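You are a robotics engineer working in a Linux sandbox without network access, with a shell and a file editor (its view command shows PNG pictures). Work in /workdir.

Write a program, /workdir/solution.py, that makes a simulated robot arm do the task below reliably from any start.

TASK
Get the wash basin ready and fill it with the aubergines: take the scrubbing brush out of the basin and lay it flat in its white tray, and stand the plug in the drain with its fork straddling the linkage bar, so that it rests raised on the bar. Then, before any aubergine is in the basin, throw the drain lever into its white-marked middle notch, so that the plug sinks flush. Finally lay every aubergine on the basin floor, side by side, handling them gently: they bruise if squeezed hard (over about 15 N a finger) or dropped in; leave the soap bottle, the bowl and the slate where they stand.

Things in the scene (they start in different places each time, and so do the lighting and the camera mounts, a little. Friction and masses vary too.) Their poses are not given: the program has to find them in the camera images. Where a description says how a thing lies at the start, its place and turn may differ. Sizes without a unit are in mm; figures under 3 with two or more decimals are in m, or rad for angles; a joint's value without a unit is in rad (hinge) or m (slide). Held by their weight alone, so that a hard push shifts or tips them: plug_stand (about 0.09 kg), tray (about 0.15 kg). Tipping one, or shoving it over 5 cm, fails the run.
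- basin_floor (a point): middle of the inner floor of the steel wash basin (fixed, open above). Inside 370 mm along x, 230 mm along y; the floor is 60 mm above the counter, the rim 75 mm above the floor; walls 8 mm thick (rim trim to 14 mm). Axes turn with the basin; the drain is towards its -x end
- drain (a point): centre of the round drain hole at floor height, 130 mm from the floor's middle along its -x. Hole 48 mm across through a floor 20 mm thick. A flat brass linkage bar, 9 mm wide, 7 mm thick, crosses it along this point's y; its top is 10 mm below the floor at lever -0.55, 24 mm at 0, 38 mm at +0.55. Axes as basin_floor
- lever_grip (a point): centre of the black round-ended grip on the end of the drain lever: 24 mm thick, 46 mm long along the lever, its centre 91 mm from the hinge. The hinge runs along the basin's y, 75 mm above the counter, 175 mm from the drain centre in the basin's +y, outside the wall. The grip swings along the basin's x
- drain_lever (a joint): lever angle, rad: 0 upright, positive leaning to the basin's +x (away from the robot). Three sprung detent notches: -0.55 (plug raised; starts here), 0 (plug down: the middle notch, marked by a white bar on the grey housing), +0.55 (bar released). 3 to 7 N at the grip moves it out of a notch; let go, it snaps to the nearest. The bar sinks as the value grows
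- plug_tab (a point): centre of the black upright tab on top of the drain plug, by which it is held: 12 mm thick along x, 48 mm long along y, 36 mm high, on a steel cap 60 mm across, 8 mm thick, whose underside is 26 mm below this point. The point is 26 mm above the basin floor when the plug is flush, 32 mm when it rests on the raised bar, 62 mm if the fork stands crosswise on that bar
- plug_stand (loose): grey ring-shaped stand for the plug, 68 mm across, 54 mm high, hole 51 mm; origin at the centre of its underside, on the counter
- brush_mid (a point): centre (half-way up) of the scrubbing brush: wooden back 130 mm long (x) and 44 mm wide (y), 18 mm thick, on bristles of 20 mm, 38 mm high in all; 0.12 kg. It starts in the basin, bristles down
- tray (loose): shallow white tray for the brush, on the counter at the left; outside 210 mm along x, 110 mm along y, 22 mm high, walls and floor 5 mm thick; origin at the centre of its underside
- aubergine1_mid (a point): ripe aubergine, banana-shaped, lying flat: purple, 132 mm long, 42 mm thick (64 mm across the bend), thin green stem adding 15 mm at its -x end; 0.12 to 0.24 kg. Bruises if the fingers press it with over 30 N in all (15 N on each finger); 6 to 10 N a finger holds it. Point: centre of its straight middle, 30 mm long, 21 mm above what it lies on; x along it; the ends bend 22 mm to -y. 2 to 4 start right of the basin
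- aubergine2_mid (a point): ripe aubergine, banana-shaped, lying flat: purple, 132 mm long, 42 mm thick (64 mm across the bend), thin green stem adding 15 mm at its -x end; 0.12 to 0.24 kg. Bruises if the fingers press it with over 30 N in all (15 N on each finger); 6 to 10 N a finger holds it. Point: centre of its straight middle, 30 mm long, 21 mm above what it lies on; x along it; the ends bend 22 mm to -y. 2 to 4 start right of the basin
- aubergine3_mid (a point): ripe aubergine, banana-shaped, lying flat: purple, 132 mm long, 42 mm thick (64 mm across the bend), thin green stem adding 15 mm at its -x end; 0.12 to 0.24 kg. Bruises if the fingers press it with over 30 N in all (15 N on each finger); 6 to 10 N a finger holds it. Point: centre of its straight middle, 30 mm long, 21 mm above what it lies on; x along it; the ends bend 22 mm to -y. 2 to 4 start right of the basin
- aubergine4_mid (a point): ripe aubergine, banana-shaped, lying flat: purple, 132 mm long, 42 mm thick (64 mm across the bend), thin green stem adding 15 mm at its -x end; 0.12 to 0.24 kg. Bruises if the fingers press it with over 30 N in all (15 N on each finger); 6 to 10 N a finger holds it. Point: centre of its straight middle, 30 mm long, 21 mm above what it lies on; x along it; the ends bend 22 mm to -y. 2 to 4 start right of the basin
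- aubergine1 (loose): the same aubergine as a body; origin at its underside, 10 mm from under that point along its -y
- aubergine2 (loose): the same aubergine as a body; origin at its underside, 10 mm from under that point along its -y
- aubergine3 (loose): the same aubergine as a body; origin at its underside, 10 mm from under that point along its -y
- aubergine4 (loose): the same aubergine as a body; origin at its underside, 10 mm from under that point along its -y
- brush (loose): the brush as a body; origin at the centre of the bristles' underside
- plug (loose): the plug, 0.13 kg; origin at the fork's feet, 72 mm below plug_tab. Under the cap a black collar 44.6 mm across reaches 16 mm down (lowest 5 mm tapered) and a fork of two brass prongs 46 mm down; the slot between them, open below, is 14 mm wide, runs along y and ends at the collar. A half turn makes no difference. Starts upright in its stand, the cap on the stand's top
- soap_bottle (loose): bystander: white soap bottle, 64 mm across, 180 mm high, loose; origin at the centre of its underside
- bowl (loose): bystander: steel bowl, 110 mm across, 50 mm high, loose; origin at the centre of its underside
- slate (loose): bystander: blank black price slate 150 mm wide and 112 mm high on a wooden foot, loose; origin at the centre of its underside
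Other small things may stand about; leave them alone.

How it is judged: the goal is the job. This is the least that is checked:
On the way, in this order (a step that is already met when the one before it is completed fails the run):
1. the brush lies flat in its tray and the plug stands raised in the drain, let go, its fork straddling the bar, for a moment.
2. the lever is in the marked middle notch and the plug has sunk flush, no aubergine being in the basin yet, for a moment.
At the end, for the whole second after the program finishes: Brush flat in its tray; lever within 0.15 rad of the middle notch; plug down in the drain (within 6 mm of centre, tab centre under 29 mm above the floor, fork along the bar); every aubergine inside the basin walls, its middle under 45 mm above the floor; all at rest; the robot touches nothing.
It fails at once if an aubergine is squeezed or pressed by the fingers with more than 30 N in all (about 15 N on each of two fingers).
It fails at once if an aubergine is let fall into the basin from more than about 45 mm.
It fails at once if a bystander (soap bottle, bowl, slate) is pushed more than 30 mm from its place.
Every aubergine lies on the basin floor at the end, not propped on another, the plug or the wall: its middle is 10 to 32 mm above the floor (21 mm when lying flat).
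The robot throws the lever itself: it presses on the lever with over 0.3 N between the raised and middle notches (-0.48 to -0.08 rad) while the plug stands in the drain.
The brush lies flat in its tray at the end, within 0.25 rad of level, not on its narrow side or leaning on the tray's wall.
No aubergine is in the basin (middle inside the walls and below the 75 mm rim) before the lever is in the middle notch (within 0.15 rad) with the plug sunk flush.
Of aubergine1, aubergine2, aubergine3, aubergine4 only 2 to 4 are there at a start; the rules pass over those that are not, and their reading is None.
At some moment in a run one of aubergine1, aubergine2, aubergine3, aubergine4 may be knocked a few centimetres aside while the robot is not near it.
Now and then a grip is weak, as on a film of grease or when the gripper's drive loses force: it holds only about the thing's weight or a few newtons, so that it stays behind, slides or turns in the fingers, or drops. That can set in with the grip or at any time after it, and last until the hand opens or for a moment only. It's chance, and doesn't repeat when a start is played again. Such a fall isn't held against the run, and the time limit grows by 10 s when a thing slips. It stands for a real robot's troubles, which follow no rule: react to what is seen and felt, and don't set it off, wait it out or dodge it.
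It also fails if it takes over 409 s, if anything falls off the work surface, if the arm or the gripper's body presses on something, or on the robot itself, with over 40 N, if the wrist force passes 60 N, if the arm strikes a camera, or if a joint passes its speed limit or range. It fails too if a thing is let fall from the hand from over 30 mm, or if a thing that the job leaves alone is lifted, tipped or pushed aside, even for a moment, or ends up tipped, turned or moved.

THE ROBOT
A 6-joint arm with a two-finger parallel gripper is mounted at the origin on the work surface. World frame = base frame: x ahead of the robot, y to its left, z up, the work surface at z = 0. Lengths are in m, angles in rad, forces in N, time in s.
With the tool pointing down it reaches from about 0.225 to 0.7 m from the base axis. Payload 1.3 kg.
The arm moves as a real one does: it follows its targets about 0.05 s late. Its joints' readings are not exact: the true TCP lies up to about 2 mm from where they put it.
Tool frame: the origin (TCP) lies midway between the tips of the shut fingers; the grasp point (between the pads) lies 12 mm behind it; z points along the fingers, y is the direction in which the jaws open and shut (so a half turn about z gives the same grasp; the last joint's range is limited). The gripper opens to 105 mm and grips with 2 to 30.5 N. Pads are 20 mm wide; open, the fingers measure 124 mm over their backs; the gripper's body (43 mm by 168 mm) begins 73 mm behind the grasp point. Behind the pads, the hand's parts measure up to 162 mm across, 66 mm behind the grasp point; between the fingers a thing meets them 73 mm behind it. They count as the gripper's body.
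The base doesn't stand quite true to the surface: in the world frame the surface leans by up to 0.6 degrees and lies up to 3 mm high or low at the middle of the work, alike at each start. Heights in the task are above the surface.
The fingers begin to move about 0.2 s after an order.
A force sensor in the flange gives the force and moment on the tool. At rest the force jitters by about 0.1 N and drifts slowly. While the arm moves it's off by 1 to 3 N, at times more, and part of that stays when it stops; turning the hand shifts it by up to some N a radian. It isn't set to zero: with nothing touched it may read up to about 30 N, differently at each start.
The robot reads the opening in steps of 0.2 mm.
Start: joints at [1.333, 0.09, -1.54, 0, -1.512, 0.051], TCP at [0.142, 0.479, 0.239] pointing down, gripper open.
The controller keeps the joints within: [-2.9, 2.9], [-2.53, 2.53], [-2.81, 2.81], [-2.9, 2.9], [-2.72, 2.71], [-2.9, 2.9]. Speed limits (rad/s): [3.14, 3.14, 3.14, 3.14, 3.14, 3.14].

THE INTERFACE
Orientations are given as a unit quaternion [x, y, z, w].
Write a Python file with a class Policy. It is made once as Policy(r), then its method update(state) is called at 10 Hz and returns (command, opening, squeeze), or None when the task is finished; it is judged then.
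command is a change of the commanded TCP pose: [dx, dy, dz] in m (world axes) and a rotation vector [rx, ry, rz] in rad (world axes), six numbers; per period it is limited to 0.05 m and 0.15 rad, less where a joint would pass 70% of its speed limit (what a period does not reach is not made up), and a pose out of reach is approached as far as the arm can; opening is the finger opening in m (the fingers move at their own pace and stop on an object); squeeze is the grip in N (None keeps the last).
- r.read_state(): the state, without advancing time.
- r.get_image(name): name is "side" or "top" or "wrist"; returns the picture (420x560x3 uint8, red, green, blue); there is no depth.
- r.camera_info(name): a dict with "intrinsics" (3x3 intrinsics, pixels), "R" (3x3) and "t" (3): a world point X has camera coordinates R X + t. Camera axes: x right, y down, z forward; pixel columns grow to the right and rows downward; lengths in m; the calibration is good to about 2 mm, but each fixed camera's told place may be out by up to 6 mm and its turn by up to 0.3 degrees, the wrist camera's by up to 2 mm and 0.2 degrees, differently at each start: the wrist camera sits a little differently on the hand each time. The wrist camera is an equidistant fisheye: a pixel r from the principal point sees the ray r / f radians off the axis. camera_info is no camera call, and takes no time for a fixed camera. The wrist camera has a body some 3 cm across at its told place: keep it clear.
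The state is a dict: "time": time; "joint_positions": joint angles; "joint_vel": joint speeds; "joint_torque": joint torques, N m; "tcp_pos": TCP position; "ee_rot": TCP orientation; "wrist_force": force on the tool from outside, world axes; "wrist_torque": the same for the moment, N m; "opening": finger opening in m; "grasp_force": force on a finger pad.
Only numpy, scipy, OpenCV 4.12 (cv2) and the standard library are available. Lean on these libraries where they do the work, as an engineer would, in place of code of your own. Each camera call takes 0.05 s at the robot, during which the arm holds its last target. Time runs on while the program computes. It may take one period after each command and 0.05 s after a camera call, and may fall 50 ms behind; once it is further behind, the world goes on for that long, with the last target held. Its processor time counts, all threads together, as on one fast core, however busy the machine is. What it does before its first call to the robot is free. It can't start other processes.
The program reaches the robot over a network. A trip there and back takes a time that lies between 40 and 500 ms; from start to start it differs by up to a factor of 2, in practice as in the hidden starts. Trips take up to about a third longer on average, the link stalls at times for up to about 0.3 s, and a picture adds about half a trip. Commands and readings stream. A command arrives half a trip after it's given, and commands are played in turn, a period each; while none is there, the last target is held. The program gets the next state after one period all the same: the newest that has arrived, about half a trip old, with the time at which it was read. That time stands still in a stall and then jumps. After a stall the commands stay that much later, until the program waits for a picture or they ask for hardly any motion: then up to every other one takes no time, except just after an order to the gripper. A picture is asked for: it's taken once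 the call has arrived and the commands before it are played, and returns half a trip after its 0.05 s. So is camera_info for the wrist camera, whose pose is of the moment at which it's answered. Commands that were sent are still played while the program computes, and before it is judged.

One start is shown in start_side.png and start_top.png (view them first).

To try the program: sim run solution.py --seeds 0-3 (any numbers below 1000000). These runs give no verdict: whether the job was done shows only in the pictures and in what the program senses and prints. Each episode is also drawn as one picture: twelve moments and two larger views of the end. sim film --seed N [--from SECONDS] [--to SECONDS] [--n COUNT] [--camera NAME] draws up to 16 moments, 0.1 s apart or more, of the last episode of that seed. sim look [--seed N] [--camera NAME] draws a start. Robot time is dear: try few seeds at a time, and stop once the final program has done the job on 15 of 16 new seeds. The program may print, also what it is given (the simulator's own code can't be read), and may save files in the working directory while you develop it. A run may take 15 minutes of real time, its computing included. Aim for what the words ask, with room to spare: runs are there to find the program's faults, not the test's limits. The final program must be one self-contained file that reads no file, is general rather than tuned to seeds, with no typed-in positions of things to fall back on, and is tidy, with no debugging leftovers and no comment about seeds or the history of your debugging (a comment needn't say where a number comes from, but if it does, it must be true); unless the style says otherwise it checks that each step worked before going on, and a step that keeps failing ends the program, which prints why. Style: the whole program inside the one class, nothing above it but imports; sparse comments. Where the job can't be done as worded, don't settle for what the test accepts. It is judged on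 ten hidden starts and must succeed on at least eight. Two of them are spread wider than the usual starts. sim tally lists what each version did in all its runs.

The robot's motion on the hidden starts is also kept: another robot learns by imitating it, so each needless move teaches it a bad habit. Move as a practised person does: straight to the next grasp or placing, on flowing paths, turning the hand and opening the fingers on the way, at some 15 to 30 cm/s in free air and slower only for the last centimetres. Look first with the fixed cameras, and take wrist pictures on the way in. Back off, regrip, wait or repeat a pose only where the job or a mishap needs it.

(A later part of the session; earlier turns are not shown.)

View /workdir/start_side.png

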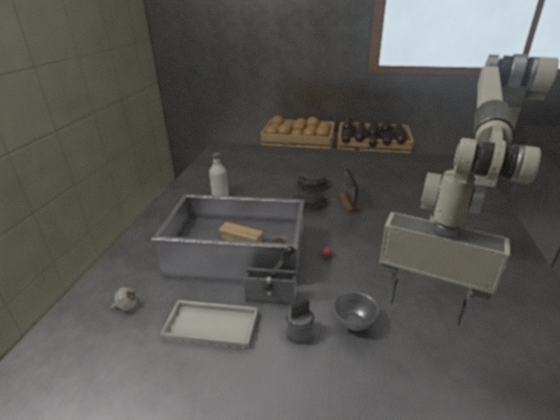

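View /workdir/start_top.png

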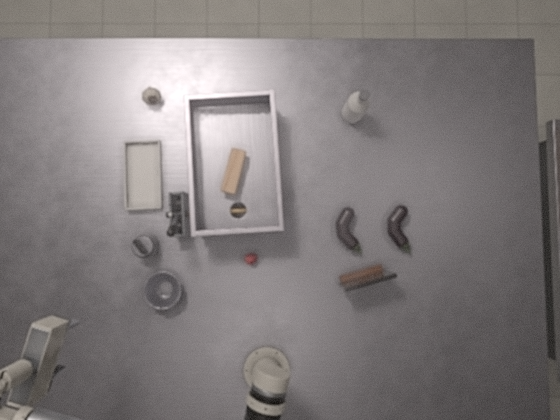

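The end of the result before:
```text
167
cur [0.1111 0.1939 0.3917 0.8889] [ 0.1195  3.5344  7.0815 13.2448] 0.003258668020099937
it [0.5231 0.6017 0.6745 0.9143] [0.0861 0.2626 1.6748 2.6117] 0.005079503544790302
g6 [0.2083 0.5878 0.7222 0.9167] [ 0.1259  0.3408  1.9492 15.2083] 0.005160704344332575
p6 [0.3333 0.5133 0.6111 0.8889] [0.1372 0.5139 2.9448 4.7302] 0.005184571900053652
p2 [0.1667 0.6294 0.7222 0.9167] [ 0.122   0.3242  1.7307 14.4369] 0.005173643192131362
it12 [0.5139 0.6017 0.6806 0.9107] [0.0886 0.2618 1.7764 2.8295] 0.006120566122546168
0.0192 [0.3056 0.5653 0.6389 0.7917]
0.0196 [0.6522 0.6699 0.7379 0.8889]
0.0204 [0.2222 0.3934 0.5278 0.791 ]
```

```bash
cd /workdir && cat p_head.py p_task.py
```

```bash
cd /workdir && cat p_vision.py; cat run.sh ed.py ends.py
```

```text
import itertools

import cv2
import numpy as np
from scipy.spatial.transform import Rotation


class Policy:
    """Brush to its tray, plug into the drain, lever to the middle notch, aubergines into the basin.

    Poses are 4x4 matrices in the counter's frame; the hand's frame is the tool's, turned z up.
    A grip is the hand's pose in the frame of the thing it holds.
    The job is a generator that yields one command per period.
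    """

    class Mishap(Exception):
        """A step went wrong and may be tried again."""

    class Failure(Exception):
        """The job can't go on."""

    # The counter's height, pitch and roll in the robot's base frame, measured by touch.
    COUNTER = (0.005, 0.0037, -0.0066)
    UPPER_ARM, FOREARM, SHOULDER, WRIST, STRETCH = 0.3287, 0.4705, 0.219, 0.2848, 0.788
    SPEED, ACCEL, PERIOD = 0.28, 0.7, 0.1
    TRIES, DEADLINE = 5, 380
    NOTCHES = (-0.55, 0.0, 0.55)
    SPINE = np.array([[-0.045, -0.022, 0], [-0.015, 0, 0], [0.015, 0, 0], [0.045, -0.022, 0]])

    def __init__(self, r):
        cv2.setNumThreads(1)
        self.r = r
        self.counter = self.frame((0, 0, self.COUNTER[0]), 0, *self.COUNTER[1:])
        self.stencils = [self.stencil(turn) for turn in np.arange(24) * np.pi / 12]
        self.opening, self.squeeze = 0.105, 10.0
        self.load, self.least_width, self.lift = None, None, 0.0
        self.forces, self.doubtful, self.dropped = [], [], None
        self.lever, self.aligned = self.NOTCHES[0], False
        self.steps = self.job()

    def update(self, state):
        self.sense(state)
        self.forces = self.forces[-14:] + [state["wrist_force"][2]]
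        try:
            return next(self.steps), self.opening, self.squeeze
        except StopIteration:
            print("Done.")
        except self.Failure as why:
            print(f"Stopped: {why}.")
        return None

    # The job

    def job(self):
        self.survey()
        self.view = yield from self.persist("putting the brush in its tray", self.shelve_brush)
        self.view = yield from self.persist("standing the plug in the drain", self.fit_plug)
        yield from self.persist("throwing the lever", self.throw_lever)
        for _ in range(3 * self.count + 3):
            if (yield from self.persist("laying the aubergines in the basin", self.lay_aubergine)):
                return
        raise self.Failure("the aubergines will not stay side by side on the floor")

    def persist(self, what, step):
        for _ in range(self.TRIES):
            if self.state["time"] > self.DEADLINE:
                raise self.Failure(f"time ran out while {what}")
            try:
                return (yield from step())
            except self.Mishap as why:
                print(f"{self.state['time']:.1f} s, {what}: {why}.")
        raise self.Failure(f"{what} failed {self.TRIES} times")

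    def survey(self):
        self.pose = self.hand
        self.fixed = {name: self.read_camera(name) for name in ("top", "side")}
        self.lens, cam = self.read_camera("wrist")
        self.mount = np.linalg.inv(self.hand) @ cam
        top, side = self.look_from("top"), self.look_from("side")
        self.basin, quality = self.find_basin(top)
        if quality < 0.25:
            raise self.Failure("the basin is not to be seen")
        self.tray = self.find_tray(top)
        self.brush = self.find_brush(top, self.basin, (0.185, 0.115))
        right_side = (0.5, self.basin[1, 3] - 0.4), (0.3, 0.29)
        self.fruit = self.find_aubergines(top, False, right_side, 0.45)[:4]
        self.count = len(self.fruit)
        if self.brush is None or not self.fruit:
            raise self.Failure("the brush or the aubergines are not to be seen")
        self.plug, *self.other_plugs = self.find_plugs(top, side)
        self.stand = self.raised(self.plug, -0.08)
        self.bottle = self.find_bottle(top, side)
        self.slates = [T for T, _, _ in self.find_wood(top, self.frame((*right_side[0], 0.02)), (0.42, 0.28))]

    def align(self, seen, expected):
        """Take the top camera's error, as the wrist camera shows it on one thing, out of all it found."""
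        shift = seen[:2, 3] - expected[:2, 3]
        self.note("align", shift)
        for T in (self.fixed["top"][1], self.basin, self.tray, self.plug, self.stand, self.bottle,
                  *self.other_plugs, *self.slates, *self.fruit):
            T[:2, 3] += shift
        self.aligned = True

    # The brush

    def shelve_brush(self):
        view = yield from self.look(self.above(self.facing(self.brush, 0.3), 0.19, 0.03), 0.075)
        brush = self.find_brush(view, self.brush, (0.2, 0.2))
        if brush is None:
            top = yield from self.overview()
            self.brush = self.find_brush(top, self.basin @ self.frame((0, 0.2, 0)), (0.38, 0.36))
            if self.brush is None:
                raise self.Failure("the brush is lost")
            raise self.Mishap("the brush is not where it was expected")
        if not self.aligned:
            self.align(brush, self.brush)
        yield from self.move_brush(brush)
        view = yield from self.look(self.plug_hover(), 0.05)
        if not self.shows_brush(view, self.brush):
            brush = self.find_brush(self.look_from("top"), self.tray, (0.2, 0.15))
            if brush is None or not self.in_tray(brush):
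                raise self.Mishap("the brush does not lie in the tray")
        return view

    def move_brush(self, brush):
        self.brush = brush = self.facing(brush, self.heading(self.pose))
        scene = self.scene()
        grips = [self.frame((0, 0, 0.031)) @ self.tilted(*tilt, 0.012) for tilt in self.tilts(0.12, 0.08)]
        grip, opening = self.choose_grip(brush, grips, (0.075, 0.058), scene)
        spots = [self.tray @ self.frame((x, y, 0.007 - 0.022 * roll), roll=roll)
                 for roll in (0, -0.1, -0.2, -0.3) for y in (0, 0.007, 0.014) for x in (0, 0.015)]
        gaps = self.clearance([s @ grip for s in spots], 0.056, scene, None)
        spot = spots[np.argmax(np.minimum(gaps, 0.014) - 1e-4 * np.arange(len(spots)))]
        self.note("spot", self.local(self.tray, spot[:3, 3]), gaps[0], gaps.max())
        yield from self.pick(brush @ grip, opening, scene, 20, (0.034, 0.05))
        if self.state["opening"] < 0.04:
            yield from self.let_go(opening)
            raise self.Mishap("the brush lies on its narrow side")
        self.load, self.lift = self.balls(grip, self.brush_balls()), 0.03
        try:
            for _ in range(2):
                if (yield from self.set_down(spot @ grip, scene)):
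                    break
        except self.Mishap:
            self.brush = self.on_ground(self.lost_at @ np.linalg.inv(grip), 0)
            raise
        yield from self.let_go(0.056)
        self.brush = self.on_ground(spot, 0)

    def shows_brush(self, view, T):
        P = self.grid(self.raised(T, 0.038), (0.055, 0.012), 0.004)
        seen = self.visible(view, P)
        wood = self.sample(view["wood"], self.project(view, P))[seen]
        self.note("shows", seen.mean(), np.percentile(wood, [5, 50]) if seen.any() else 0)
        return seen.mean() > 0.3 and np.percentile(wood, 10) > max(0.12, 0.75 * np.median(wood))

    def in_tray(self, brush):
        corners = self.apply(brush, list(itertools.product((-0.065, 0.065), (-0.022, 0.022), [0])))
        return (np.abs(self.local(self.tray, corners)[:, :2]) < (0.105, 0.055)).all()

    # The plug

    def drain(self):
        return self.basin @ self.frame((-0.13, 0, 0))

    def over_drain(self, x, y, z):
        return self.drain() @ self.frame((x, y, z), -np.pi / 2)

    def plug_hover(self):
        return self.above(self.facing(self.plug @ self.frame(yaw=np.pi / 2), -0.3), self.plug[2, 3] + 0.07, 0.015)

    def plug_at(self, T):
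        in_stand = np.linalg.norm(T[:2, 3] - self.stand[:2, 3]) < 0.015
        on_bar = np.linalg.norm(T[:2, 3] - self.drain()[:2, 3]) < 0.012
        return self.on_ground(T, 0.08 if in_stand else 0.062 if on_bar else 0.072)

    def fit_plug(self):
        view, self.view = self.view, None
        reach = 0.034 if view else 0.05
        view = view or (yield from self.look(self.plug_hover(), 0.05))
        if not self.is_seated(view):
            plug = self.sight_plug(view, reach)
            if plug is None and self.other_plugs:
                self.plug = self.other_plugs.pop(0)
                raise self.Mishap("the plug is not where it was expected")
            if plug is None:
                raise self.Failure("the plug is not seen standing upright, so its tab can't be gripped")
            if self.other_plugs:
                self.stand, self.other_plugs = self.raised(plug, -0.08), []
            yield from self.move_plug(plug)
        self.plug = self.raised(self.drain(), 0.032)
        view = yield from self.look(self.over_drain(-0.02, 0.125, 0.155), 0.06)
        if not self.is_seated(view):
            self.plug = self.plug_at(self.plug)
            raise self.Mishap("the plug does not stand in the drain")
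        return view

    def move_plug(self, plug):
        quarter = self.frame(yaw=-np.pi / 2)
        self.plug = plug = self.facing(plug @ quarter, self.heading(self.pose)) @ quarter.T
        scene = self.scene(plug=False)
        grips = [self.raised(quarter, 0.006) @ self.tilted(*tilt, 0.012) for tilt in self.tilts(0.15, 0)]
        grip, opening = self.choose_grip(plug, grips, (0.04,), scene)
        yield from self.pick(plug @ grip, opening, scene, 15, (0.008, 0.016))
        self.load, self.lift = self.balls(grip, self.plug_balls()), 0.055
        try:
            for nudge in ((0, 0), (0, 0), (0, 0.003), (0, -0.003), (0.002, 0), (-0.002, 0)):
                yield from self.travel(self.drain() @ self.frame((0, 0.04, 0.105)) @ grip, scene)
                view = yield from self.snap()
                self.check_hold()
                grip = self.measure_grip(view, grip)
                drain = self.find_drain(view)
                if drain is not None:
                    self.align(drain, self.drain())
                if (yield from self.insert(self.drain() @ self.frame((*nudge, 0.033)) @ grip)):
                    break
                print("The plug met something on its way into the drain.")
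            else:
                raise self.Failure("the plug will not go into the drain")
        except self.Mishap:
            self.plug = self.plug_at(self.lost_at @ np.linalg.inv(grip))
            raise
        yield from self.let_go(0.04)

    def insert(self, seat):
        rows = self.path([self.pose, self.raised(seat, 0.052), seat], [0, 0.01, 0])
        yield from self.follow(rows, creep=0.04, creep_over=0.045, touch=True)
        short = self.pose[2, 3] - seat[2, 3]
        self.note("insert", self.hand[:3, 3] - seat[:3, 3], self.touched)
        self.lift = max(0.045 - short, 0)
        return short < 0.004

    def sight_plug(self, view, reach):
        scores, poses = self.match_tab(view, self.plug, np.arange(0, np.pi, np.pi / 20), (reach, reach), 0.002)
        plug, quality = self.fit(view, self.plug_outline, poses[scores.argmax()], (0.003, 0.003, 0, 0, 0, 0.08))
        self.note("plug", scores.max(), quality, plug[:3, 3] - self.plug[:3, 3])
        return plug if scores.max() > 0.65 and quality > 0.55 else None

    def measure_grip(self, view, grip):
        """The grip as the wrist picture shows it: the plug may have slid or swung between the pads."""
        expected, best = self.hand @ np.linalg.inv(grip), (-np.inf, None)
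        y, z = np.meshgrid(np.arange(-0.008, 0.0081, 0.001), np.r_[-0.022:-0.0055:0.001, 0, 0.006, 0.009])
        for swing in (0, 0.08, -0.08, 0.16, -0.16):
            T = expected @ self.frame(roll=swing)
            P = self.apply(T, np.dstack([0 * y, y, z]))
            score = sum(self.edge_map(view, self.plug_outline, T, P + x * T[:3, 0]) for x in (-0.001, 0, 0.001)) / 3
            score -= 4 * np.abs(y) + 0.1 * (z != 0) + 0.4 * abs(swing)
            if score.max() > best[0]:
                T[:3, 3] = P.reshape(-1, 3)[score.argmax()]
                best = (score.max(), T)
        plug, quality = self.fit(view, self.plug_outline, best[1], (0.002, 0.002, 0.0002, 0.02, 0, 0), (4, 3, 2))
        self.note("held", best[0], self.local(expected, plug[:3, 3]), Rotation.from_matrix(expected[:3, :3].T @ plug[:3, :3]).as_rotvec(), quality)
        return np.linalg.inv(plug) @ self.hand if quality > 0.4 else grip

    def is_seated(self, view):
        if not self.in_basin(self.plug):
            return False
        seat = self.raised(self.drain(), 0.032)
        scores, poses = self.match_tab(view, seat, (-0.2, -0.1, 0, 0.1, 0.2), (0.005, 0.005), 0.001)
        plug, quality = self.fit(view, self.plug_outline, poses[scores.argmax()], (0.002, 0.002, 0, 0, 0, 0.08))
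        self.note("seated", scores.max(), quality, self.local(seat, plug[:3, 3]), self.heading(plug) - self.heading(seat))
        return scores.max() > 0.7 and quality > 0.6 and np.linalg.norm(plug[:2, 3] - seat[:2, 3]) < 0.007

    def sinking(self, before, after):
        """How far the plug has sunk between two pictures from one place, by the change in its size."""
        def patch(view, depth, half):
            P = self.grid(self.raised(self.drain(), 0.032 - depth), (half, half), 0.0004)
            plan = self.sample(view["grey"], self.project(view, P))
            return plan - cv2.GaussianBlur(plan, (0, 0), 5)

        plug = patch(before, 0, 0.033)
        disc = cv2.circle(np.zeros_like(plug), (len(plug) // 2,) * 2, 80, 1, -1)
        return max((0, 0.002, 0.004, 0.006, 0.008), key=lambda depth: cv2.matchTemplate(
            patch(after, depth, 0.037), plug, cv2.TM_CCORR_NORMED, mask=disc).max())

    # The lever

    def lever_frame(self, angle):
        return self.drain() @ self.frame((0, 0.175, 0.015), pitch=angle) @ self.frame((0, 0, 0.091))

    def astride_lever(self, angle, lead):
        """The open fingers either side of the grip's end, rising as it rolls on the pad that pushes it."""
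        x, y, z = self.local(self.drain(), self.apply(self.lever_frame(angle), (0, 0, 0.011)))
        return self.over_drain(x - np.sign(self.lever) * lead, y, z - 0.014 + 0.012 * abs(angle - self.lever))

    def throw_lever(self):
        if self.lever:
            stroke = [self.astride_lever(a, 0.018) for a in np.linspace(1, 0.07, 5) * self.lever]
            yield from self.travel(self.astride_lever(self.lever, 0.007), self.scene(lever=False), 0.025, 0.06)
            yield from self.follow(self.path([self.pose] + stroke, [0.005] * 6), speed=0.1)
            self.lever, self.lift = 0.0, 0.005
        view = yield from self.look(self.over_drain(-0.02, 0.125, 0.155), 0.07, lever=False)
        if self.lever_score(view, 0) < 0.55:
            view = yield from self.look(self.over_drain(0, 0.19, 0.155), 0.1)
            self.lever = max(self.NOTCHES, key=lambda angle: self.lever_score(view, angle))
            raise self.Mishap("the lever was not seen in the middle notch")
< truncated lines 297-429 >
... (np.abs(self.local(self.tray, T[:3, 3])[:2]) < (0.1, 0.05)).all()
        ground = 0.06 if self.in_basin(T) else 0.005 * in_tray
        return self.frame((T[0, 3], T[1, 3], ground + height), self.heading(T))

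    def above(self, T, z, short):
        """A level hand pose at height z, a little short of T as the hand comes."""
        back = self.pose[:2, 3] - T[:2, 3]
        xy = T[:2, 3] + self.unit(back) * min(short, np.linalg.norm(back))
        return self.frame((*xy, z), self.heading(T))

    def tilted(self, pitch, roll, depth):
        return self.frame(pitch=pitch, roll=roll) @ self.frame((0, 0, -depth))

    @staticmethod
    def tilts(pitch, roll):
        pairs = {(pitch * a, roll * b) for a in range(-3, 4) for b in range(-3, 4)}
        return sorted(pairs, key=lambda t: (abs(t[0]) + 1.5 * abs(t[1]), t))

    def choose_grip(self, thing, grips, openings, scene):
        """The earliest of the grips and openings that leaves the hand enough room."""
        poses = [thing @ g for g in grips]
        gaps = np.array([self.clearance(poses, o, scene, None) for o in openings])
        merit = np.minimum(gaps, 0.01) - 1e-4 * np.arange(len(grips)) - 0.002 * np.arange(len(openings))[:, None]
        o, g = np.unravel_index(merit.argmax(), merit.shape)
        self.note("grip", g, o, gaps[o, g], gaps[0, 0])
        if gaps[o, g] < -0.003:
            raise self.Mishap("there is no room for the hand")
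        return grips[g], openings[o]

    def pick(self, pose, opening, scene, squeeze, widths, glance=False):
        """Grasp; with `glance`, return a top picture taken while the fingers close."""
        self.squeeze = squeeze
        yield from self.travel(pose, scene, 0.04, opening, creep=0.09, touch=True, wait=False)
        if self.touched:
            self.lift = 0.02
            raise self.Mishap("the fingers met something on the way in")
        self.opening, before = widths[0] - 0.004, self.state
        yield from self.hold(1)
        top = self.look_from("top") if glance else None
        for _ in range(30):
            yield from self.hold(1)
            width, force = self.state["opening"], self.state["grasp_force"]
            still = self.state["time"] > before["time"] + 0.05 and abs(width - before["opening"]) < 0.0005
            if (still and width < opening - 0.004) or (width < widths[1] and force > 0.7 * squeeze):
                break
            before = self.state
        self.note("picked", width, force, self.hand[:3, 3] - pose[:3, 3])
        if not widths[0] <= width <= widths[1]:
            yield from self.let_go(opening)
            raise self.Mishap(f"the fingers closed to {width * 1000:.0f} mm")
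        self.least_width = widths[0]
        return top

    def check_hold(self):
        if self.least_width and self.state["opening"] < self.least_width:
            self.lost_at, self.load, self.least_width = self.hand, None, None
            raise self.Mishap("it slipped from the fingers")

    def set_down(self, pose, scene):
        """Carry the load to a pose; False if it met something well above it."""
        yield from self.travel(pose, scene, 0.04, creep=0.05, touch=True)
        self.lift = 0.02
        return self.pose[2, 3] < pose[2, 3] + 0.015

    def let_go(self, opening):
        self.opening, self.load, self.least_width, self.lift = opening, None, None, 0.035
        yield from self.hold(4)

    # Sensing

    def sense(self, state):
        T = np.eye(4)
        T[:3, :3] = Rotation.from_quat(state["ee_rot"]).as_matrix() * (1, -1, -1)
        T[:3, 3] = state["tcp_pos"]
        self.state, self.hand = state, np.linalg.inv(self.counter) @ T

    def read_camera(self, name):
        info, T = self.r.camera_info(name), np.eye(4)
        T[:3, :3], T[:3, 3] = info["R"], info["t"]
        return np.array(info["intrinsics"]), np.linalg.inv(T @ self.counter)

    def look_from(self, name):
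        return self.make_view(self.r.get_image(name), *self.fixed[name], False)

    def snap(self):
        yield from self.hold(1)
        image = self.r.get_image("wrist")
        self.sense(self.r.read_state())
        if np.abs(self.state["joint_vel"]).max() > 0.04:
            self.hand = self.read_camera("wrist")[1] @ np.linalg.inv(self.mount)
        self.pose = self.hand
        view = self.make_view(image, self.lens, self.hand @ self.mount, True)
        view["hand"] = self.hand_mask(self.lens, self.state["opening"])
        return view

    def look(self, pose, opening, **omit):
        yield from self.travel(pose, self.scene(**omit), opening=opening)
        return (yield from self.snap())

    def overview(self):
        """Draw the arm in, out of the top camera's way."""
        bearing = np.arctan2(self.pose[1, 3], self.pose[0, 3])
        yield from self.travel(self.frame((0.27 * np.cos(bearing), 0.27 * np.sin(bearing), 0.26), bearing), self.scene())
        return self.look_from("top")

    def note(self, *a):
        pass

    # Room to move

    def scene(self, plug=True, lever=True, without=None):
        """What stands about, as rounded boxes: (frames, half sizes, radii)."""
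        f, boxes = self.frame, []
        for s in (-1, 1):
            boxes.append((self.basin @ f((s * 0.192, 0, 0.0075)), (0.007, 0.129, 0.0675), 0))
            boxes.append((self.basin @ f((0, s * 0.122, 0.0075)), (0.199, 0.007, 0.0675), 0))
        boxes.append((self.drain() @ f((0, 0.178, -0.012)), (0.065, 0.036, 0.048), 0))
        if lever:
            boxes.append((self.lever_frame(self.lever) @ f((0, 0, -0.03)), (0, 0, 0.041), 0.012))
        boxes.append((self.bottle @ f((0, 0, 0.055)), (0, 0, 0.055), 0.036))
        boxes.append((self.bottle @ f((0, 0, 0.09)), (0, 0, 0.084), 0.019))
        boxes += [(T @ f((0, 0, 0.045)), (0.078, 0.022, 0.065), 0) for T in self.slates]
        if plug:
            boxes.append((self.plug, (0.006, 0.024, 0.018), 0))
            boxes.append((self.plug @ f((0, 0, -0.039)), (0.01, 0.01, 0), 0.02))
        for T in (T for T in self.fruit if T is not without):
            for x, y, yaw, half in ((0, 0, 0, 0.015), (0.034, -0.014, -0.633, 0.023), (-0.034, -0.014, 0.633, 0.023)):
                boxes.append((T @ f((x, y, 0), yaw), (half, 0, 0), 0.021))
        return tuple(np.array(column) for column in zip(*boxes))

    def balls(self, grip, balls):
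        """A thing's balls (x, y, z, radius) in the frame of the hand that holds it."""
        return np.c_[self.local(grip, balls[:, :3]), balls[:, 3]]

    def brush_balls(self):
        return np.array([(x, y, 0.005, 0.006) for x in np.linspace(-0.06, 0.06, 7) for y in (-0.017, 0.017)])

    def plug_balls(self):
        return np.array([(0, 0, -0.058, 0.02), (0, 0, -0.03, 0.032)])

    def aubergine_balls(self):
        spine = np.vstack([self.SPINE, (self.SPINE[1:] + self.SPINE[:-1]) / 2])
        return np.vstack([np.c_[spine, np.full(7, 0.021)], [(s * 0.074, -0.042, 0, 0.005) for s in (-1, 1)]])

    def clearance(self, poses, opening, scene, load):
        """The least gap between the hand, with its load, and the scene, for each pose."""
        fingers = [(x, s * (opening / 2 + r), z, r) for s in (-1, 1) for x in (-0.005, 0.005)
                   for z, r in ((0.005, 0.005), (0.014, 0.005), (0.025, 0.005), (0.04, 0.006), (0.06, 0.008))]
        body = [(x, y, z, 0.004) for y in np.linspace(-0.08, 0.08, 11) for x, z in ((-0.018, 0.085), (0, 0.082), (0.018, 0.085))]
        body += [(x, y, z, 0.004) for x in (-0.018, 0.018) for y in (-0.08, -0.04, 0, 0.04, 0.08) for z in (0.12, 0.155)]
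        balls = np.array(fingers + body + [(*self.mount[:3, 3], 0.02)])
        if load is not None:
            balls = np.vstack([balls, load])
        poses = np.array(poses)
        P = (balls[:, :3] @ poses[:, :3, :3].transpose(0, 2, 1) + poses[:, None, :3, 3]).astype(np.float32)
        gaps = np.full(P.shape[:2], 1.0)
        for T, half, radius in zip(*scene):
            q = np.abs(self.local(T, P)) - half
            outside = np.maximum(q, 0)
            deepest = np.maximum(np.maximum(q[..., 0], q[..., 1]), q[..., 2])
            gaps = np.minimum(gaps, np.sqrt(np.einsum("ijk,ijk->ij", outside, outside)) + np.minimum(deepest, 0) - radius)
        return (gaps - balls[:, 3]).min(1)

    # Motion

    def path(self, poses, blends):
        """Dense rows (x, y, z, roll, pitch, yaw) through the poses, corners rounded by `blends`."""
        rows, cuts = [], []
        for T, blend in zip(poses, blends):
            row = np.r_[T[:3, 3], Rotation.from_matrix(T[:3, :3]).as_euler("xyz")]
            bearing = np.arctan2(row[1], row[0])
            row[5] = bearing + self.wrap(row[5] - bearing)
            if not rows or self.length(row - rows[-1]) > 1e-4:
                rows.append(row)
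                cuts.append(blend * np.ones(2))
        u, points = np.linspace(0, 1, 12)[:, None], [rows[0]]
        for i in range(1, len(rows) - 1):
            a, b = (rows[i] + (rows[j] - rows[i]) * min(cut / self.length(rows[j] - rows[i]), 0.5 if 0 < j < len(rows) - 1 else 1)
                    for j, cut in zip((i - 1, i + 1), cuts[i]))
            points.extend((1 - u) ** 2 * a + 2 * u * (1 - u) * rows[i] + u ** 2 * b)
        points = np.array(points + [rows[-1]])
        s = np.r_[0, np.cumsum(self.length(np.diff(points, axis=0)) + 1e-9)]
        even = np.linspace(0, s[-1], max(5, int(s[-1] / 0.002)))
        return np.stack([np.interp(even, s, column) for column in points.T], 1)

    @staticmethod
    def length(step):
        return np.linalg.norm(step * (1, 1, 1, 0.25, 0.25, 0.2), axis=-1)

    def poses(self, rows):
        """Path rows as matrices; the hand leans outwards where the arm would overstretch."""
        R = Rotation.from_euler("xyz", rows[:, 3:])
        excess = np.maximum(self.stretch(rows[:, :3], R) - self.STRETCH, 0)
        axis = self.unit(np.c_[rows[:, 1], -rows[:, 0], 0 * excess])
        R = Rotation.from_rotvec(axis * excess[:, None] / (0.95 * self.WRIST)) * R
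        T = np.tile(np.eye(4), (len(rows), 1, 1))
        T[:, :3, :3], T[:, :3, 3] = R.as_matrix(), rows[:, :3]
        return T

    def stretch(self, position, R):
        return np.linalg.norm(position + R.apply((0, 0, self.WRIST)) - (0, 0, self.SHOULDER), axis=1)

    def travel(self, goal, scene, drop=0.0, opening=None, **pace):
        """Move to the goal over the lowest arch that clears the scene, rising `lift` and ending `drop` straight."""
        lift, self.lift = self.lift, 0.0
        start, best = self.pose, (-np.inf, None)
        z0, z1 = start[2, 3], goal[2, 3]
        span = np.linalg.norm(goal[:2, 3] - start[:2, 3])
        wide = self.opening if opening is None or lift else opening
        ends = self.clearance([start, goal], wide, scene, self.load)
        low = np.array([z0 + lift + min(0.03, 3 * lift), z1 + drop + min(0.03, span) * (drop > 0)])
        if not lift and span < 0.1:
            low[1] = min(low[1], max(z0, z1 + drop))
        for level, blend in itertools.product(np.arange(low.min(), max(0.31, low.max() + 0.01), 0.015), (0.09, 0.04)):
            h0, h1 = np.maximum(low, level)
            rows = self.path([start, self.raised(start, h0 - z0), self.raised(goal, h1 - z1), goal],
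                             [0, (h0 - z0 - lift, blend), (blend, h1 - z1 - drop), 0])
            some = rows[::6]
            needed = np.minimum(0.015, np.min([gap - 0.002 + 0.15 * np.linalg.norm(some[:, :2] - T[:2, 3], axis=1)
                                               for gap, T in zip(ends, (start, goal))], 0))
            margin = (self.clearance(self.poses(some), wide, scene, self.load) - needed).min()
            if margin > best[0] + 0.001 or margin > 0:
                best = (margin, rows)
            if margin > 0:
                break
        self.note("travel", best[0], best[1][:, 2].max(), ends)
        yield from self.follow(best[1], opening=opening, open_above=z0 + lift if lift else -1, **pace)

    def timing(self, rows, speed, creep, creep_over):
        """The path sampled once a period, within limits of speed, acceleration and elbow rate."""
        s = np.r_[0, np.cumsum(self.length(np.diff(rows, axis=0)) + 1e-9)]
        bend = np.linalg.norm(np.gradient(np.gradient(rows[:, :3], s, axis=0), s, axis=0), axis=1)
        reach = np.minimum(self.stretch(rows[:, :3], Rotation.from_euler("xyz", rows[:, 3:])), self.STRETCH)
        elbow = np.arccos((reach ** 2 - self.UPPER_ARM ** 2 - self.FOREARM ** 2) / (2 * self.UPPER_ARM * self.FOREARM))
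        v = np.minimum(np.sqrt(1.5 * self.ACCEL / (bend + 1e-6)), 1.6 / (np.abs(np.gradient(elbow, s)) + 1e-6))
        v = np.minimum(v, np.where(s > s[-1] - creep_over, creep or speed, speed))
        v[[0, -1]] = 0
        v = np.sqrt((v ** 2 + 2 * self.ACCEL * np.abs(s[:, None] - s)).min(1))
        t = np.r_[0, np.cumsum(2 * np.diff(s) / (v[1:] + v[:-1]))]
        ticks = np.linspace(0, t[-1], int(np.ceil(t[-1] / self.PERIOD)) + 1)[1:]
        return np.stack([np.interp(ticks, t, column) for column in rows.T], 1)

    def follow(self, rows, speed=SPEED, creep=None, creep_over=0.015, opening=None, open_above=-1, touch=False, wait=True):
        """Play a path. With `touch`, stop where the hand meets something near the end."""
        poses = self.poses(self.timing(rows, speed, creep, creep_over))
        self.touched = False
        for i, T in enumerate(poses):
            if opening is not None and T[2, 3] > open_above:
                self.opening = opening
            yield self.step_to(T)
            try:
                self.check_hold()
            except self.Mishap:
                for ahead in poses[i + 1:i + 2]:
                    yield self.step_to(ahead, 0.5)
                raise
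            if touch and self.pressed(poses[-1]):
                break
        for _ in range(20 * (touch and wait)):
            if self.touched or self.pressed(poses[-1]) or self.arrived():
                break
            yield np.zeros(6)
            self.check_hold()
        if self.touched:
            yield self.step_to(self.raised(self.hand, 0.0005))

    def pressed(self, goal):
        near = np.linalg.norm(self.hand[:3, 3] - goal[:3, 3]) < 0.06
        self.touched = near and self.forces[-1] - np.median(self.forces) > 6
        return self.touched

    def arrived(self):
        return np.linalg.norm(self.hand[:3, 3] - self.pose[:3, 3]) < 0.003 and np.abs(self.state["joint_vel"]).max() < 0.05

    def step_to(self, T, share=1.0):
        shift = share * (T[:3, 3] - self.pose[:3, 3])
        turn = share * Rotation.from_matrix(T[:3, :3] @ self.pose[:3, :3].T).as_rotvec()
        pose = np.eye(4)
        pose[:3, :3], pose[:3, 3] = Rotation.from_rotvec(turn).as_matrix() @ self.pose[:3, :3], self.pose[:3, 3] + shift
        self.pose = pose
        return np.r_[self.counter[:3, :3] @ shift, self.counter[:3, :3] @ turn]

    def hold(self, periods):
        for _ in range(periods):
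            yield np.zeros(6)
```

```text
    # Geometry

    @staticmethod
    def frame(pos=(0, 0, 0), yaw=0.0, pitch=0.0, roll=0.0):
        T = np.eye(4)
        T[:3, :3] = Rotation.from_euler("xyz", [roll, pitch, yaw]).as_matrix()
        T[:3, 3] = pos
        return T

    @staticmethod
    def apply(T, P):
        return np.asarray(P, float) @ T[:3, :3].T + T[:3, 3]

    @staticmethod
    def heading(T):
        return np.arctan2(T[1, 0], T[0, 0])

    @staticmethod
    def wrap(a, period=2 * np.pi):
        return (a + period / 2) % period - period / 2

    @staticmethod
    def unit(v):
        return v / (np.linalg.norm(v, axis=-1, keepdims=True) + 1e-12)

    def local(self, T, P):
        return (np.asarray(P, float) - T[:3, 3]) @ T[:3, :3]

    def raised(self, T, height):
        return self.frame((0, 0, height)) @ T

    def facing(self, T, near):
        """T, or T given a half turn, whichever heads closer to `near` within the last joint's range."""
        bearing = np.arctan2(T[1, 3], T[0, 3])
        twist = self.wrap(self.heading(T) - bearing)
        other = self.wrap(twist + np.pi)
        cost = [abs(a + bearing - near) + 10 * (abs(a) > 2.7) for a in (twist, other)]
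        return T @ self.frame(yaw=np.pi * np.argmin(cost))

    # An outline is an array of rows (point, tangent) in the thing's own frame.

    def line(self, a, b, n):
        a, b = np.array(a, float), np.array(b, float)
        u = (np.arange(n)[:, None] + 0.5) / n
        return np.hstack([a + u * (b - a), np.tile(self.unit(b - a), (n, 1))])

    def rectangle(self, hx, hy, z, n):
        c = [(hx, hy, z), (-hx, hy, z), (-hx, -hy, z), (hx, -hy, z)]
        return np.vstack([self.line(c[i - 1], c[i], n) for i in range(4)])

    @staticmethod
    def arc(r, z, n, mid=0.0, half=np.pi):
        a = mid + half * ((np.arange(n) + 0.5) * 2 / n - 1)
        return np.c_[r * np.cos(a), r * np.sin(a), 0 * a + z, -np.sin(a), np.cos(a), 0 * a]

    def box_outline(self, centre, half, eye, n):
        rows = []
        for k in range(3):
            i, j = (k + 1) % 3, (k + 2) % 3
            for si, sj in itertools.product((-1, 1), repeat=2):
                fi, fj = (s * (eye[m] - centre[m]) > half[m] for s, m in ((si, i), (sj, j)))
                if fi != fj:
                    c, d = np.array(centre, float), np.eye(3)[k] * half[k] * 0.85
                    c[i] += si * half[i]
                    c[j] += sj * half[j]
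                    d *= si * sj * (1 if fj else -1)
                    rows.append(self.line(c - d, c + d, max(3, round(n * half[k] / max(half)))))
        return np.vstack(rows)

    def flanks(self, low, high, eye, n):
        """The two sides of an upright cylinder or cone between two (radius, height) pairs."""
        s = self.unit(np.array([-eye[1], eye[0], 0]))
        return np.vstack([self.line(*(k * r * s + (0, 0, z) for r, z in (low, high)), n) for k in (-1, 1)])

    def basin_outline(self, eye):
        return np.vstack([self.rectangle(0.185 + w, 0.115 + w, 0.075, 24) for w in (0, 0.014)])

    def drain_outline(self, eye):
        bar = [self.line((s * 0.0045, -s * 0.014, -0.01), (s * 0.0045, s * 0.014, -0.01), 10) for s in (-1, 1)]
        return np.vstack([self.arc(0.024, 0, 60)] + bar)

    def brush_outline(self, eye):
        return self.box_outline((0, 0, 0.029), (0.064, 0.0215, 0.008), eye, 16)

    # The plug's frame is at the centre of its tab.

    def tab_outline(self, eye):
        return self.box_outline((0, 0, 0), (0.006, 0.024, 0.018), eye, 6)

    def tab_top_outline(self, eye):
        return np.vstack([self.line((s * 0.0055, -s * 0.022, 0.0175), (s * 0.0055, s * 0.022, 0.0175), 12) for s in (-1, 1)]
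                         + [self.line((s * 0.004, s * 0.0235, 0.0175), (-s * 0.004, s * 0.0235, 0.0175), 6) for s in (-1, 1)])

    def cap_outline(self, eye):
        cap = self.arc(0.0295, -0.0185, 48)
        rays = cap[:, None, :3] + self.unit(eye - cap[:, None, :3]) * np.linspace(0, 0.06, 16)[:, None]
        return cap[~(np.abs(rays) < (0.008, 0.026, 0.02)).all(2).any(1)]

    def plug_outline(self, eye):
        return np.vstack([self.tab_top_outline(eye), self.cap_outline(eye)])

    def stand_outline(self, eye):
        a = np.arctan2(eye[1], eye[0])
        if eye[2] > 1.5 * np.hypot(eye[0], eye[1]):
            return self.arc(0.032, 0.058, 24)
        return np.vstack([self.flanks((0.034, 0.004), (0.034, 0.052), eye, 5), self.arc(0.034, 0, 6, a, 1.2),
                          self.arc(0.030, 0.062, 8)])

    def bottle_outline(self, eye):
        if eye[2] > 1.5 * np.hypot(eye[0], eye[1]):
            return np.vstack([self.flanks((0.032, 0), (0.032, 0.112), eye, 6), self.arc(0.015, 0.178, 10),
                              self.arc(0.032, 0, 8, np.arctan2(eye[1], eye[0]), 1.4)])
        profile = [(0.032, 0.07), (0.032, 0.112), (0.014, 0.142), (0.014, 0.178)]
        return np.vstack([self.flanks(a, b, eye, 4) for a, b in zip(profile, profile[1:])])

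    def aubergine_outline(self, eye):
        spine, rows = self.SPINE, []
        for i, side in itertools.product(range(3), (1, -1)):
            a, b = spine[i], spine[i + 1]
            if side < 0:
                cut = self.unit(b - a) * 0.008
                a, b = b - cut * (i < 2), a + cut * (i > 0)
            rows.append(self.line(a, b, 9 if i != 1 or side > 0 else 3))
        for end, mid in ((spine[0], -2.51), (spine[3], -0.63)):
            tip = self.arc(0, 0, 12, mid, np.pi / 2)
            rows.append(np.c_[tip[:, :3] + end, -tip[:, 3:]])
        rows = np.vstack(rows)
        rows[:, :3] += 0.02 * self.unit(np.cross(eye - rows[:, :3], rows[:, 3:]))
        return rows

    def lever_outline(self, eye):
        """The grip's sides and free end, about its centre, z along the lever."""
        ray = self.unit(eye)
        side = self.unit(np.cross(ray, (0, 0, 1)))
        u = np.linspace(0.1, np.pi - 0.1, 12)[:, None]
        rows = np.vstack([self.line((0, 0, -0.011), (0, 0, 0.011), 6), self.line((0, 0, 0.011), (0, 0, -0.011), 6),
                          np.c_[np.tile((0, 0, 0.011), (12, 1)), np.cos(u) * np.cross(side, ray) + np.sin(u) * side]])
        rows[:, :3] -= 0.0115 * self.unit(np.cross(ray, rows[:, 3:]))
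        return rows

    # Image tools

    def make_view(self, image, K, cam, fisheye):
        log = np.log(cv2.GaussianBlur(image.astype(np.float32), (0, 0), 0.7 if fisheye else 1.0) + 8)
        log -= np.median(log[::6, ::6] - log[::6, ::6, 1:2], axis=(0, 1))
        red, green, blue = cv2.split(log)
        return dict(K=K, cam=cam, fisheye=fisheye, grey=(red + green + blue) / 3,
                    purple=(red + blue) / 2 - green - 0.5 * np.maximum(red - blue - 0.15, 0), wood=red - blue)

    def hand_mask(self, K, opening):
        """The pixels of the wrist picture that the hand covers."""
        mask, view, g = np.zeros((420, 560), np.float32), dict(K=K, cam=self.mount, fisheye=True), opening / 2
        for s in (-1, 1):
            for xs, ys, zs in (((-0.011, 0.011), (g - 0.001, g + 0.012), (-0.001, 0.08)),
                               ((-0.014, 0.014), (g + 0.005, g + 0.04), (0.076, 0.085))):
                uv = self.project(view, np.array(list(itertools.product(xs, ys, zs))) * (1, s, 1))
                cv2.fillConvexPoly(mask, cv2.convexHull(uv.round().astype(np.int32)), 1)
        edge = self.project(view, self.line((0.017, 0.1, 0.084), (0.017, -0.1, 0.084), 20)[:, :3])
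        cv2.fillPoly(mask, [np.vstack([edge, (900, 500), (-300, 500)]).astype(np.int32)], 1)
        return mask

    def project(self, view, P):
        c, K = self.local(view["cam"], P), view["K"]
        r = np.hypot(c[..., 0], c[..., 1]) + 1e-9
        k = np.arctan2(r, c[..., 2]) / r if view["fisheye"] else 1 / c[..., 2]
        return c[..., :2] * k[..., None] * K[0, 0] + K[:2, 2]

    @staticmethod
    def sample(image, uv):
        flat = uv.reshape(len(uv), -1, 2).astype(np.float32)
        return cv2.remap(image, flat, None, cv2.INTER_LINEAR,
                         borderMode=cv2.BORDER_REPLICATE).reshape(uv.shape[:-1])

    def visible(self, view, P):
        uv = self.project(view, P)
        ok = (uv > 3).all(-1) & (uv < (556, 416)).all(-1)
        if "hand" in view:
            ok &= self.sample(view["hand"], uv) == 0
        return ok

    def grid(self, T, half, step):
        x, y = (np.arange(-round(h / step), round(h / step) + 1) * step for h in half)
        return self.apply(T, np.stack(np.meshgrid(x, y, [0], indexing="ij"), -1)[:, :, 0])

    def shade(self, view, channel, T, P, points):
        """A channel's values at a thing's points, for each of its places P."""
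        return self.sample(view[channel], self.project(view, P[..., None, :] + points @ T[:3, :3].T))

    def dark_map(self, view, outline, T, P):
        """How much darker it is just inside a convex outline than just outside, for each place P."""
        eye = self.local(T, view["cam"][:3, 3])
        points, tangents = np.hsplit(outline(eye), 2)
        out = self.unit(np.cross(eye - points, tangents))
        out *= np.sign((out * (points - points.mean(0))).sum(1, keepdims=True)) * (0.0015 if view["fisheye"] else 0.004)
        outer, inner = (self.shade(view, "grey", T, P, points + d) for d in (out, -out))
        return np.tanh((outer - inner) / 0.3).mean(-1)

    def edge_map(self, view, outline, T, P):
        """Mean edge strength along a thing's outline, for each of its places P."""
        rows = outline(self.local(T, view["cam"][:3, 3]))
        offsets = rows[:, :3] @ T[:3, :3].T
        uv = self.project(view, T[:3, 3] + offsets)
        t = self.unit(self.project(view, T[:3, 3] + offsets + 1e-3 * rows[:, 3:] @ T[:3, :3].T) - uv)
        n = t[:, ::-1] * (1, -1)
        uv = self.project(view, P[..., None, :] + offsets)
        step = self.sample(view["grey"], uv + n) - self.sample(view["grey"], uv - n)
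        return np.tanh(np.abs(step) / 0.15).mean(-1)

    def fit(self, view, outline, T, sigma, widths=(3, 2, 2), mix=(("grey", 1),), sign=0):
        """Pull an outline onto the picture's edges. sigma: prior spread of the six pose
        terms in the thing's frame. Returns the pose and the share of the outline that fits."""
        image = sum(view[name] * np.float32(w) for name, w in mix)
        sigma, start, x = np.array(sigma) + 1e-9, T, np.zeros(6)

        def pose(x):
            return start @ self.frame(x[:3] * sigma[:3], *(x[3:] * sigma[3:])[::-1])

        for width in widths:
            T = pose(x)
            rows = outline(self.local(T, view["cam"][:3, 3]))
            seen = self.visible(view, self.apply(T, rows[:, :3]))
            if seen.sum() < 12:
                return T, 0.0
            P, tangent = rows[seen, :3], rows[seen, 3:]
            uv = self.project(view, self.apply(T, P))
            t = self.unit(self.project(view, self.apply(T, P + 1e-4 * tangent)) - uv)
            n = t[:, ::-1] * (1, -1)
            s = np.arange(-width - 1, width + 1.01, 0.25)
            profile = sum(self.sample(image, (uv + k * t)[:, None] + n[:, None] * s[:, None]) for k in (-1, 0, 1))
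            slope = (profile[:, 6:] - profile[:, :-6]) / 3
            slope = slope * sign if sign else np.abs(slope)
            s, mid = s[4:-4], slope[:, 1:-1]
            peak = mid * (mid >= slope[:, 2:]) * (mid >= slope[:, :-2])
            best = (np.tanh(peak / 0.4) * np.exp(-0.5 * (s / width) ** 2)).argmax(1)
            shift, strength = s[best], peak[np.arange(len(P)), best]
            weight = np.clip(strength / 0.12, 0, 1)
            J = np.stack([((self.project(view, self.apply(pose(x + 0.01 * e), P)) - uv) * n).sum(1) / 0.01
                          for e in np.eye(6)], 1)
            step = np.zeros(6)
            for scale in (1, 0.6, 0.4, 0.3, 0.3):
                w = 0.5 * weight / (1 + ((J @ step - shift) / (scale * width)) ** 2)
                step = np.linalg.solve(J.T @ (w[:, None] * J) + np.eye(6), J.T @ (w * shift) - x)
            x = x + step
        fitting = (np.abs(J @ step - shift) < 1.2) & (strength > 0.05)
        return pose(x), fitting.sum() / max(len(P), 0.7 * len(rows))

    # Finding things

    def find_frame(self, view, T, reach, size, width, turns, step, bright):
        """The level rectangular rim near T: `size` along its middle, `width` wide."""
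        best = (-np.inf, None)
        nx, ny = (round(v / 2 / step) for v in size)
        for turn in turns:
            F = T @ self.frame(yaw=turn)
            P = self.grid(F, np.array(size) / 2 + reach + 2 * step, step)
            plan, score = self.sample(view["grey"], self.project(view, P)), 0
            for axis, n, box in ((0, nx, (2 * ny + 1, 1)), (1, ny, (1, 2 * nx + 1))):
                k = max(1, round(width / step))
                a, b = (np.tanh((plan - np.roll(plan, s, axis)) / 0.15) for s in (k, -k))
                line = cv2.blur(bright * (a + b) / 2 + (1 - bright) * (np.abs(a) + np.abs(b)) / 2, box)
                score = score + np.roll(line, n, axis) + np.roll(line, -n, axis)
            inner = np.s_[nx + 2:-nx - 2, ny + 2:-ny - 2]
            if score[inner].max() > best[0]:
                F[:3, 3] = P[inner].reshape(-1, 3)[score[inner].argmax()]
                best = (score[inner].max(), F)
        return best[1]

    def find_basin(self, view):
        rim = self.find_frame(view, self.frame((0.55, 0, 0.135)), (0.2, 0.25), (0.384, 0.244), 0.012,
                              np.arange(-0.45, 0.46, 0.025), 0.004, 0.7)
        return self.fit(view, self.basin_outline, rim @ self.frame((0, 0, -0.075)), (0.005, 0.005, 0, 0, 0, 0.02))

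    def find_drain(self, view):
        """The drain by its rim and its brass bar, or None."""
        T = self.drain()
        P = self.grid(T, (0.018, 0.018), 0.001)
        bar = self.line((0, -0.018, -0.01), (0, 0.018, -0.01), 6)[:, :3]
        brass = [self.shade(view, "wood", T, P, bar + (x, 0, 0)).mean(-1) for x in (0, -0.009, 0.009)]
        score = self.edge_map(view, self.drain_outline, T, P) + np.tanh((brass[0] - np.maximum(*brass[1:])) / 0.3)
        T[:3, 3] = P.reshape(-1, 3)[score.argmax()]
        T, quality = self.fit(view, self.drain_outline, T, (0.002, 0.002, 0, 0, 0, 0), (3, 2))
        self.note("drain", score.max(), quality, self.local(self.drain(), T[:3, 3]))
        return T if score.max() > 0.8 and quality > 0.55 else None

    def find_tray(self, view):
        rim = self.find_frame(view, self.basin @ self.frame((0, 0.35, -0.038)), (0.2, 0.17), (0.205, 0.105),
                              0.006, np.arange(-0.6, 0.61, 0.03), 0.003, 0.3)
        return rim @ self.frame((0, 0, -0.022))

    def find_standing(self, top, side, outline, near, half):
        """Places on the counter where both fixed views show the outline, best first."""
        P = self.grid(near, half, 0.004)
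        score = self.edge_map(top, outline, near, P)
        score += cv2.dilate(self.edge_map(side, outline, near, P), np.ones((7, 11), np.uint8))
        inside = self.local(self.basin, P)[..., :2]
        score[(np.abs(inside) < (0.22, 0.15)).all(-1) | (np.abs(inside - (-0.13, 0.17)) < (0.085, 0.055)).all(-1)] = 0
        peaks = score == cv2.dilate(score, np.ones((9, 9), np.uint8))
        return [(score[peaks][k], P[peaks][k]) for k in np.argsort(-score[peaks])[:5]]

    def find_plugs(self, top, side):
        near, turns = self.frame(self.apply(self.basin, (-0.14, 0.36, -0.06))), np.arange(0, np.pi, np.pi / 12)
        found = []
        for score, place in self.find_standing(top, side, self.stand_outline, near, (0.21, 0.2)):
            T = self.frame(place + (0, 0, 0.08))
            above, poses = self.match_tab(top, T, turns, (0.01, 0.012), 0.002)
            both = above + self.match_tab(side, T, turns, (0.015, 0.02), 0.005)[0]
            found.append((score + both.max(), poses[both.argmax()]))
        return [f[1] for f in sorted(found, key=lambda f: -f[0])[:3]]

    def match_tab(self, view, T, turns, reach, step):
        """For each turn, the best score and pose of the plug's tab near T."""
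        P, scores, poses = self.grid(T, reach, step), [], []
        cap = 0.5 * self.edge_map(view, self.cap_outline, T, P) if view["fisheye"] else 0
        for turn in turns:
            F = T @ self.frame(yaw=turn)
            score = cap + self.dark_map(view, self.tab_top_outline if view["fisheye"] else self.tab_outline, F, P)
            F[:3, 3] = P.reshape(-1, 3)[score.argmax()]
            scores.append(score.max())
            poses.append(F)
        return np.array(scores), poses

    def find_bottle(self, top, side):
        near = self.frame(self.apply(self.basin, (0.13, -0.33, -0.06)))
        places = [p for _, p in self.find_standing(top, side, self.bottle_outline, near, (0.22, 0.18))]
        free = [p for p in places if all(self.spine_distance(self.local(T, p)) > 0.045 for T in self.fruit)]
        return self.frame((free or places)[0])

    def find_wood(self, view, T, half, step=0.002):
        """Wood-coloured oblongs in the plane of T: (pose, length, width), largest first."""
        P = self.grid(T, half, step)
        plan = self.sample(view["wood"], self.project(view, P)) * self.visible(view, P)
        level = max(0.12, 0.5 * cv2.blur(plan, (9, 9)).max())
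        mask = cv2.morphologyEx((plan > level).astype(np.uint8), cv2.MORPH_OPEN, np.ones((7, 7), np.uint8))
        found = []
        for contour in cv2.findContours(mask, cv2.RETR_EXTERNAL, cv2.CHAIN_APPROX_NONE)[0]:
            points = P[contour[:, 0, 1], contour[:, 0, 0], :2].astype(np.float32) * 1000
            centre, size, angle = cv2.minAreaRect(points)
            if max(size) > 70:
                yaw = self.wrap(np.radians(angle + 90 * (size[1] > size[0])), np.pi)
                found.append((self.frame((centre[0] / 1000, centre[1] / 1000, T[2, 3]), yaw),
                              max(size) / 1000, min(size) / 1000))
        return sorted(found, key=lambda f: -f[1] * f[2])

    def match_aubergines(self, view, T, half, least, step=0.003):
        """(merit, pose) of the aubergines on the basin's floor or on the counter, whichever T is just above."""
        P = self.grid(T, np.array(half) + 0.078, step)
        uv, seen = self.project(view, P), self.visible(view, P)
        purple, grey = (self.sample(view[k], uv) for k in ("purple", "grey"))
        purple = np.clip(purple, -0.02, 0.12) * seen
        dark = np.clip(cv2.morphologyEx(grey, cv2.MORPH_BLACKHAT, np.ones((41, 41), np.uint8)), 0, 0.7) * seen
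        cue = (purple + 0.06 * dark).astype(np.float32)
        n, found = len(self.stencils[0][1]) // 2, []
        scores = np.array([cv2.filter2D(cue, -1, body / body.sum() - ring / ring.sum())[n:-n, n:-n]
                           for _, body, ring in self.stencils])
        for _ in range(40):
            k, i, j = np.unravel_index(scores.argmax(), scores.shape)
            if scores[k, i, j] < 0.028:
                break
            scores[[k - 1, k, (k + 1) % len(scores)], max(i - 5, 0):i + 6, max(j - 5, 0):j + 6] = 0
            turn, body, ring = self.stencils[k]
            p, d, shown = (a[i:i + 2 * n + 1, j:j + 2 * n + 1] for a in (purple, dark, seen))
            F = self.frame(P[i + n, j + n], self.heading(T) + turn)
            if shown[body].mean() < 0.55 or self.in_basin(F) != (T[2, 3] > 0.06):
                continue
            tint = np.percentile(p[body & shown], 35) - np.percentile(p[ring & shown], 40)
            if tint < 0.006 or np.percentile(d[body & shown], 35) < 0.1:
                continue
            merit, F = self.fit_aubergine(view, F)
            if merit > least:
                found.append((merit, F))
                distance = self.spine_distance(self.local(F, P) * (1, 1, 0))
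                purple[distance < 0.022] = dark[distance < 0.022] = 0
                scores[:, distance[n:-n, n:-n] < 0.02] = 0
        return found

    def fit_aubergine(self, view, T):
        """Its merit is the share of the outline that fits, and a little more if one end is green."""
        mix, eye = (("purple", 3), ("grey", -0.3)), view["cam"][:3, 3] - T[:3, 3]
        best, quality = self.fit(view, self.aubergine_outline, T, (0.005, 0.005, 0, 0, 0, 0.2),
                                 (8, 4, 2) if view["fisheye"] else (3, 2, 2), mix, -1)
        if view["fisheye"] and quality < 0.7 and self.in_basin(T) and np.hypot(*eye[:2]) < 0.6 * eye[2]:
            for rise in (0.01, 0.03):
                propped, share = self.fit(view, self.aubergine_outline, self.frame(eye * rise / eye[2]) @ T,
                                          (0.005, 0.005, 0.01, 0.15, 0.2, 0.2), (10, 8, 5, 3, 2), mix, -1)
                if share - 0.12 > quality and propped[2, 3] > T[2, 3] + 0.004:
                    best, quality = propped, share - 0.12
        stem = self.line((0.06, -0.033, 0), (0.075, -0.044, 0), 4)[:, :3]
        ends = self.sample(view["purple"], self.project(view, self.apply(best, [stem, stem * (-1, 1, 1)]))).min(1)
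        self.note("aub", best[:3, 3], Rotation.from_matrix(best[:3, :3]).as_euler("xyz"), quality, quality + min(3 * np.ptp(ends), 0.2))
        return quality + min(3 * np.ptp(ends), 0.2), best

    def find_aubergines(self, view, basin=True, counter=None, least=0.58):
        """Aubergines in the basin, and on the counter in the area `counter` (centre, half size), surest first."""
        found = []
        if basin:
            found += self.match_aubergines(view, self.basin @ self.frame((0, 0, 0.021)), (0.17, 0.1), least)
        if counter:
            found += self.match_aubergines(view, self.frame((*counter[0], 0.021)), counter[1], least)
        return [T for _, T in sorted(found, key=lambda f: -f[0])]

    def stencil(self, turn, step=0.003):
        """An aubergine seen from above, and a ring around it."""
        d = self.spine_distance(self.grid(self.frame(yaw=-turn), (0.078, 0.078), step))
        return turn, d < 0.019, (d > 0.023) & (d < 0.032)

    def find_brush(self, view, near, half):
        for z in (0.06, 0.0):
            for T, length, width in self.find_wood(view, self.frame((*near[:2, 3], z + 0.035), self.heading(near)), half):
                if self.in_basin(T) == (z > 0) and 0.11 < length < 0.18 and width > 0.015:
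                    # Surplus length is the brass bar in the drain, merged with the nearer end.
                    away = -np.sign(self.local(T, self.drain()[:3, 3])[0])
                    T = self.on_ground(T @ self.frame((away * max(0, length - 0.134) / 2, 0, 0)), 0)
                    if view["fisheye"]:
                        T, quality = self.fit(view, self.brush_outline, T, (0.005, 0.005, 0, 0, 0, 0.05), (5, 3, 2), (("wood", 1),))
                        self.note("brush", T[:3, 3], length, width, quality)
                    return T
        return None

    def spine_distance(self, P):
        a, d = self.SPINE[:-1], np.diff(self.SPINE, axis=0)
        rel = P[..., None, :] - a
        u = np.clip((rel * d).sum(-1) / (d * d).sum(-1), 0, 1)
        return np.linalg.norm(rel - u[..., None] * d, axis=-1).min(-1)
#!/bin/bash
cd /workdir; cat p_head.py p_task.py p_vision.py > vis.py; cat vis.py dev_tail.py > dev.py
[ -z "$1" ] && exit
sim run dev.py --seeds $1 > run.log; grep -v -e KEY -e printed: -e drawn run.log | sed 's/peaks (.*limit)://'
python3 - <<'P'
import re,os
for l in open('run.log'):
    m=re.match(r'seed (\d+):',l)
    if m: s=m.group(1)
    m=re.search(r'KEY (\S+)',l)
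    if m: os.rename('data/c%s.pk'%m.group(1),'data/r%s.pk'%s)
P
import re
def setfn(path,name,new):
    s=open(path).read()
    m=re.search(r'(    @staticmethod\n)?    def %s\(.*?(?=\n    def |\n    @static|\n    # |\Z)'%name,s,re.S)
    assert m,name
    open(path,'w').write(s[:m.start()]+new.strip('\n')+('\n' if new.strip() else '')+s[m.end()+(0 if new.strip() else 1):])
def rep(path,a,b):
    s=open(path).read(); assert s.count(a)==1,(a,s.count(a)); open(path,'w').write(s.replace(a,b))
from u import *
import re,sys
o=[]
for l in open(sys.argv[1] if len(sys.argv)>1 else 'run.log'):
    m=re.match(r'seed (\d+) drawn, picture: (\S+)',l)
    if m:
        im=cv2.imread(m.group(2))[675:,:,::-1];im=np.hstack([im[:400,40:560],im[50:450,690:1090]]);im=up(im,.7);cv2.putText(im,m.group(1),(5,20),0,.7,(255,255,0),2);o.append(im)
save('z',grid(o,3))
```

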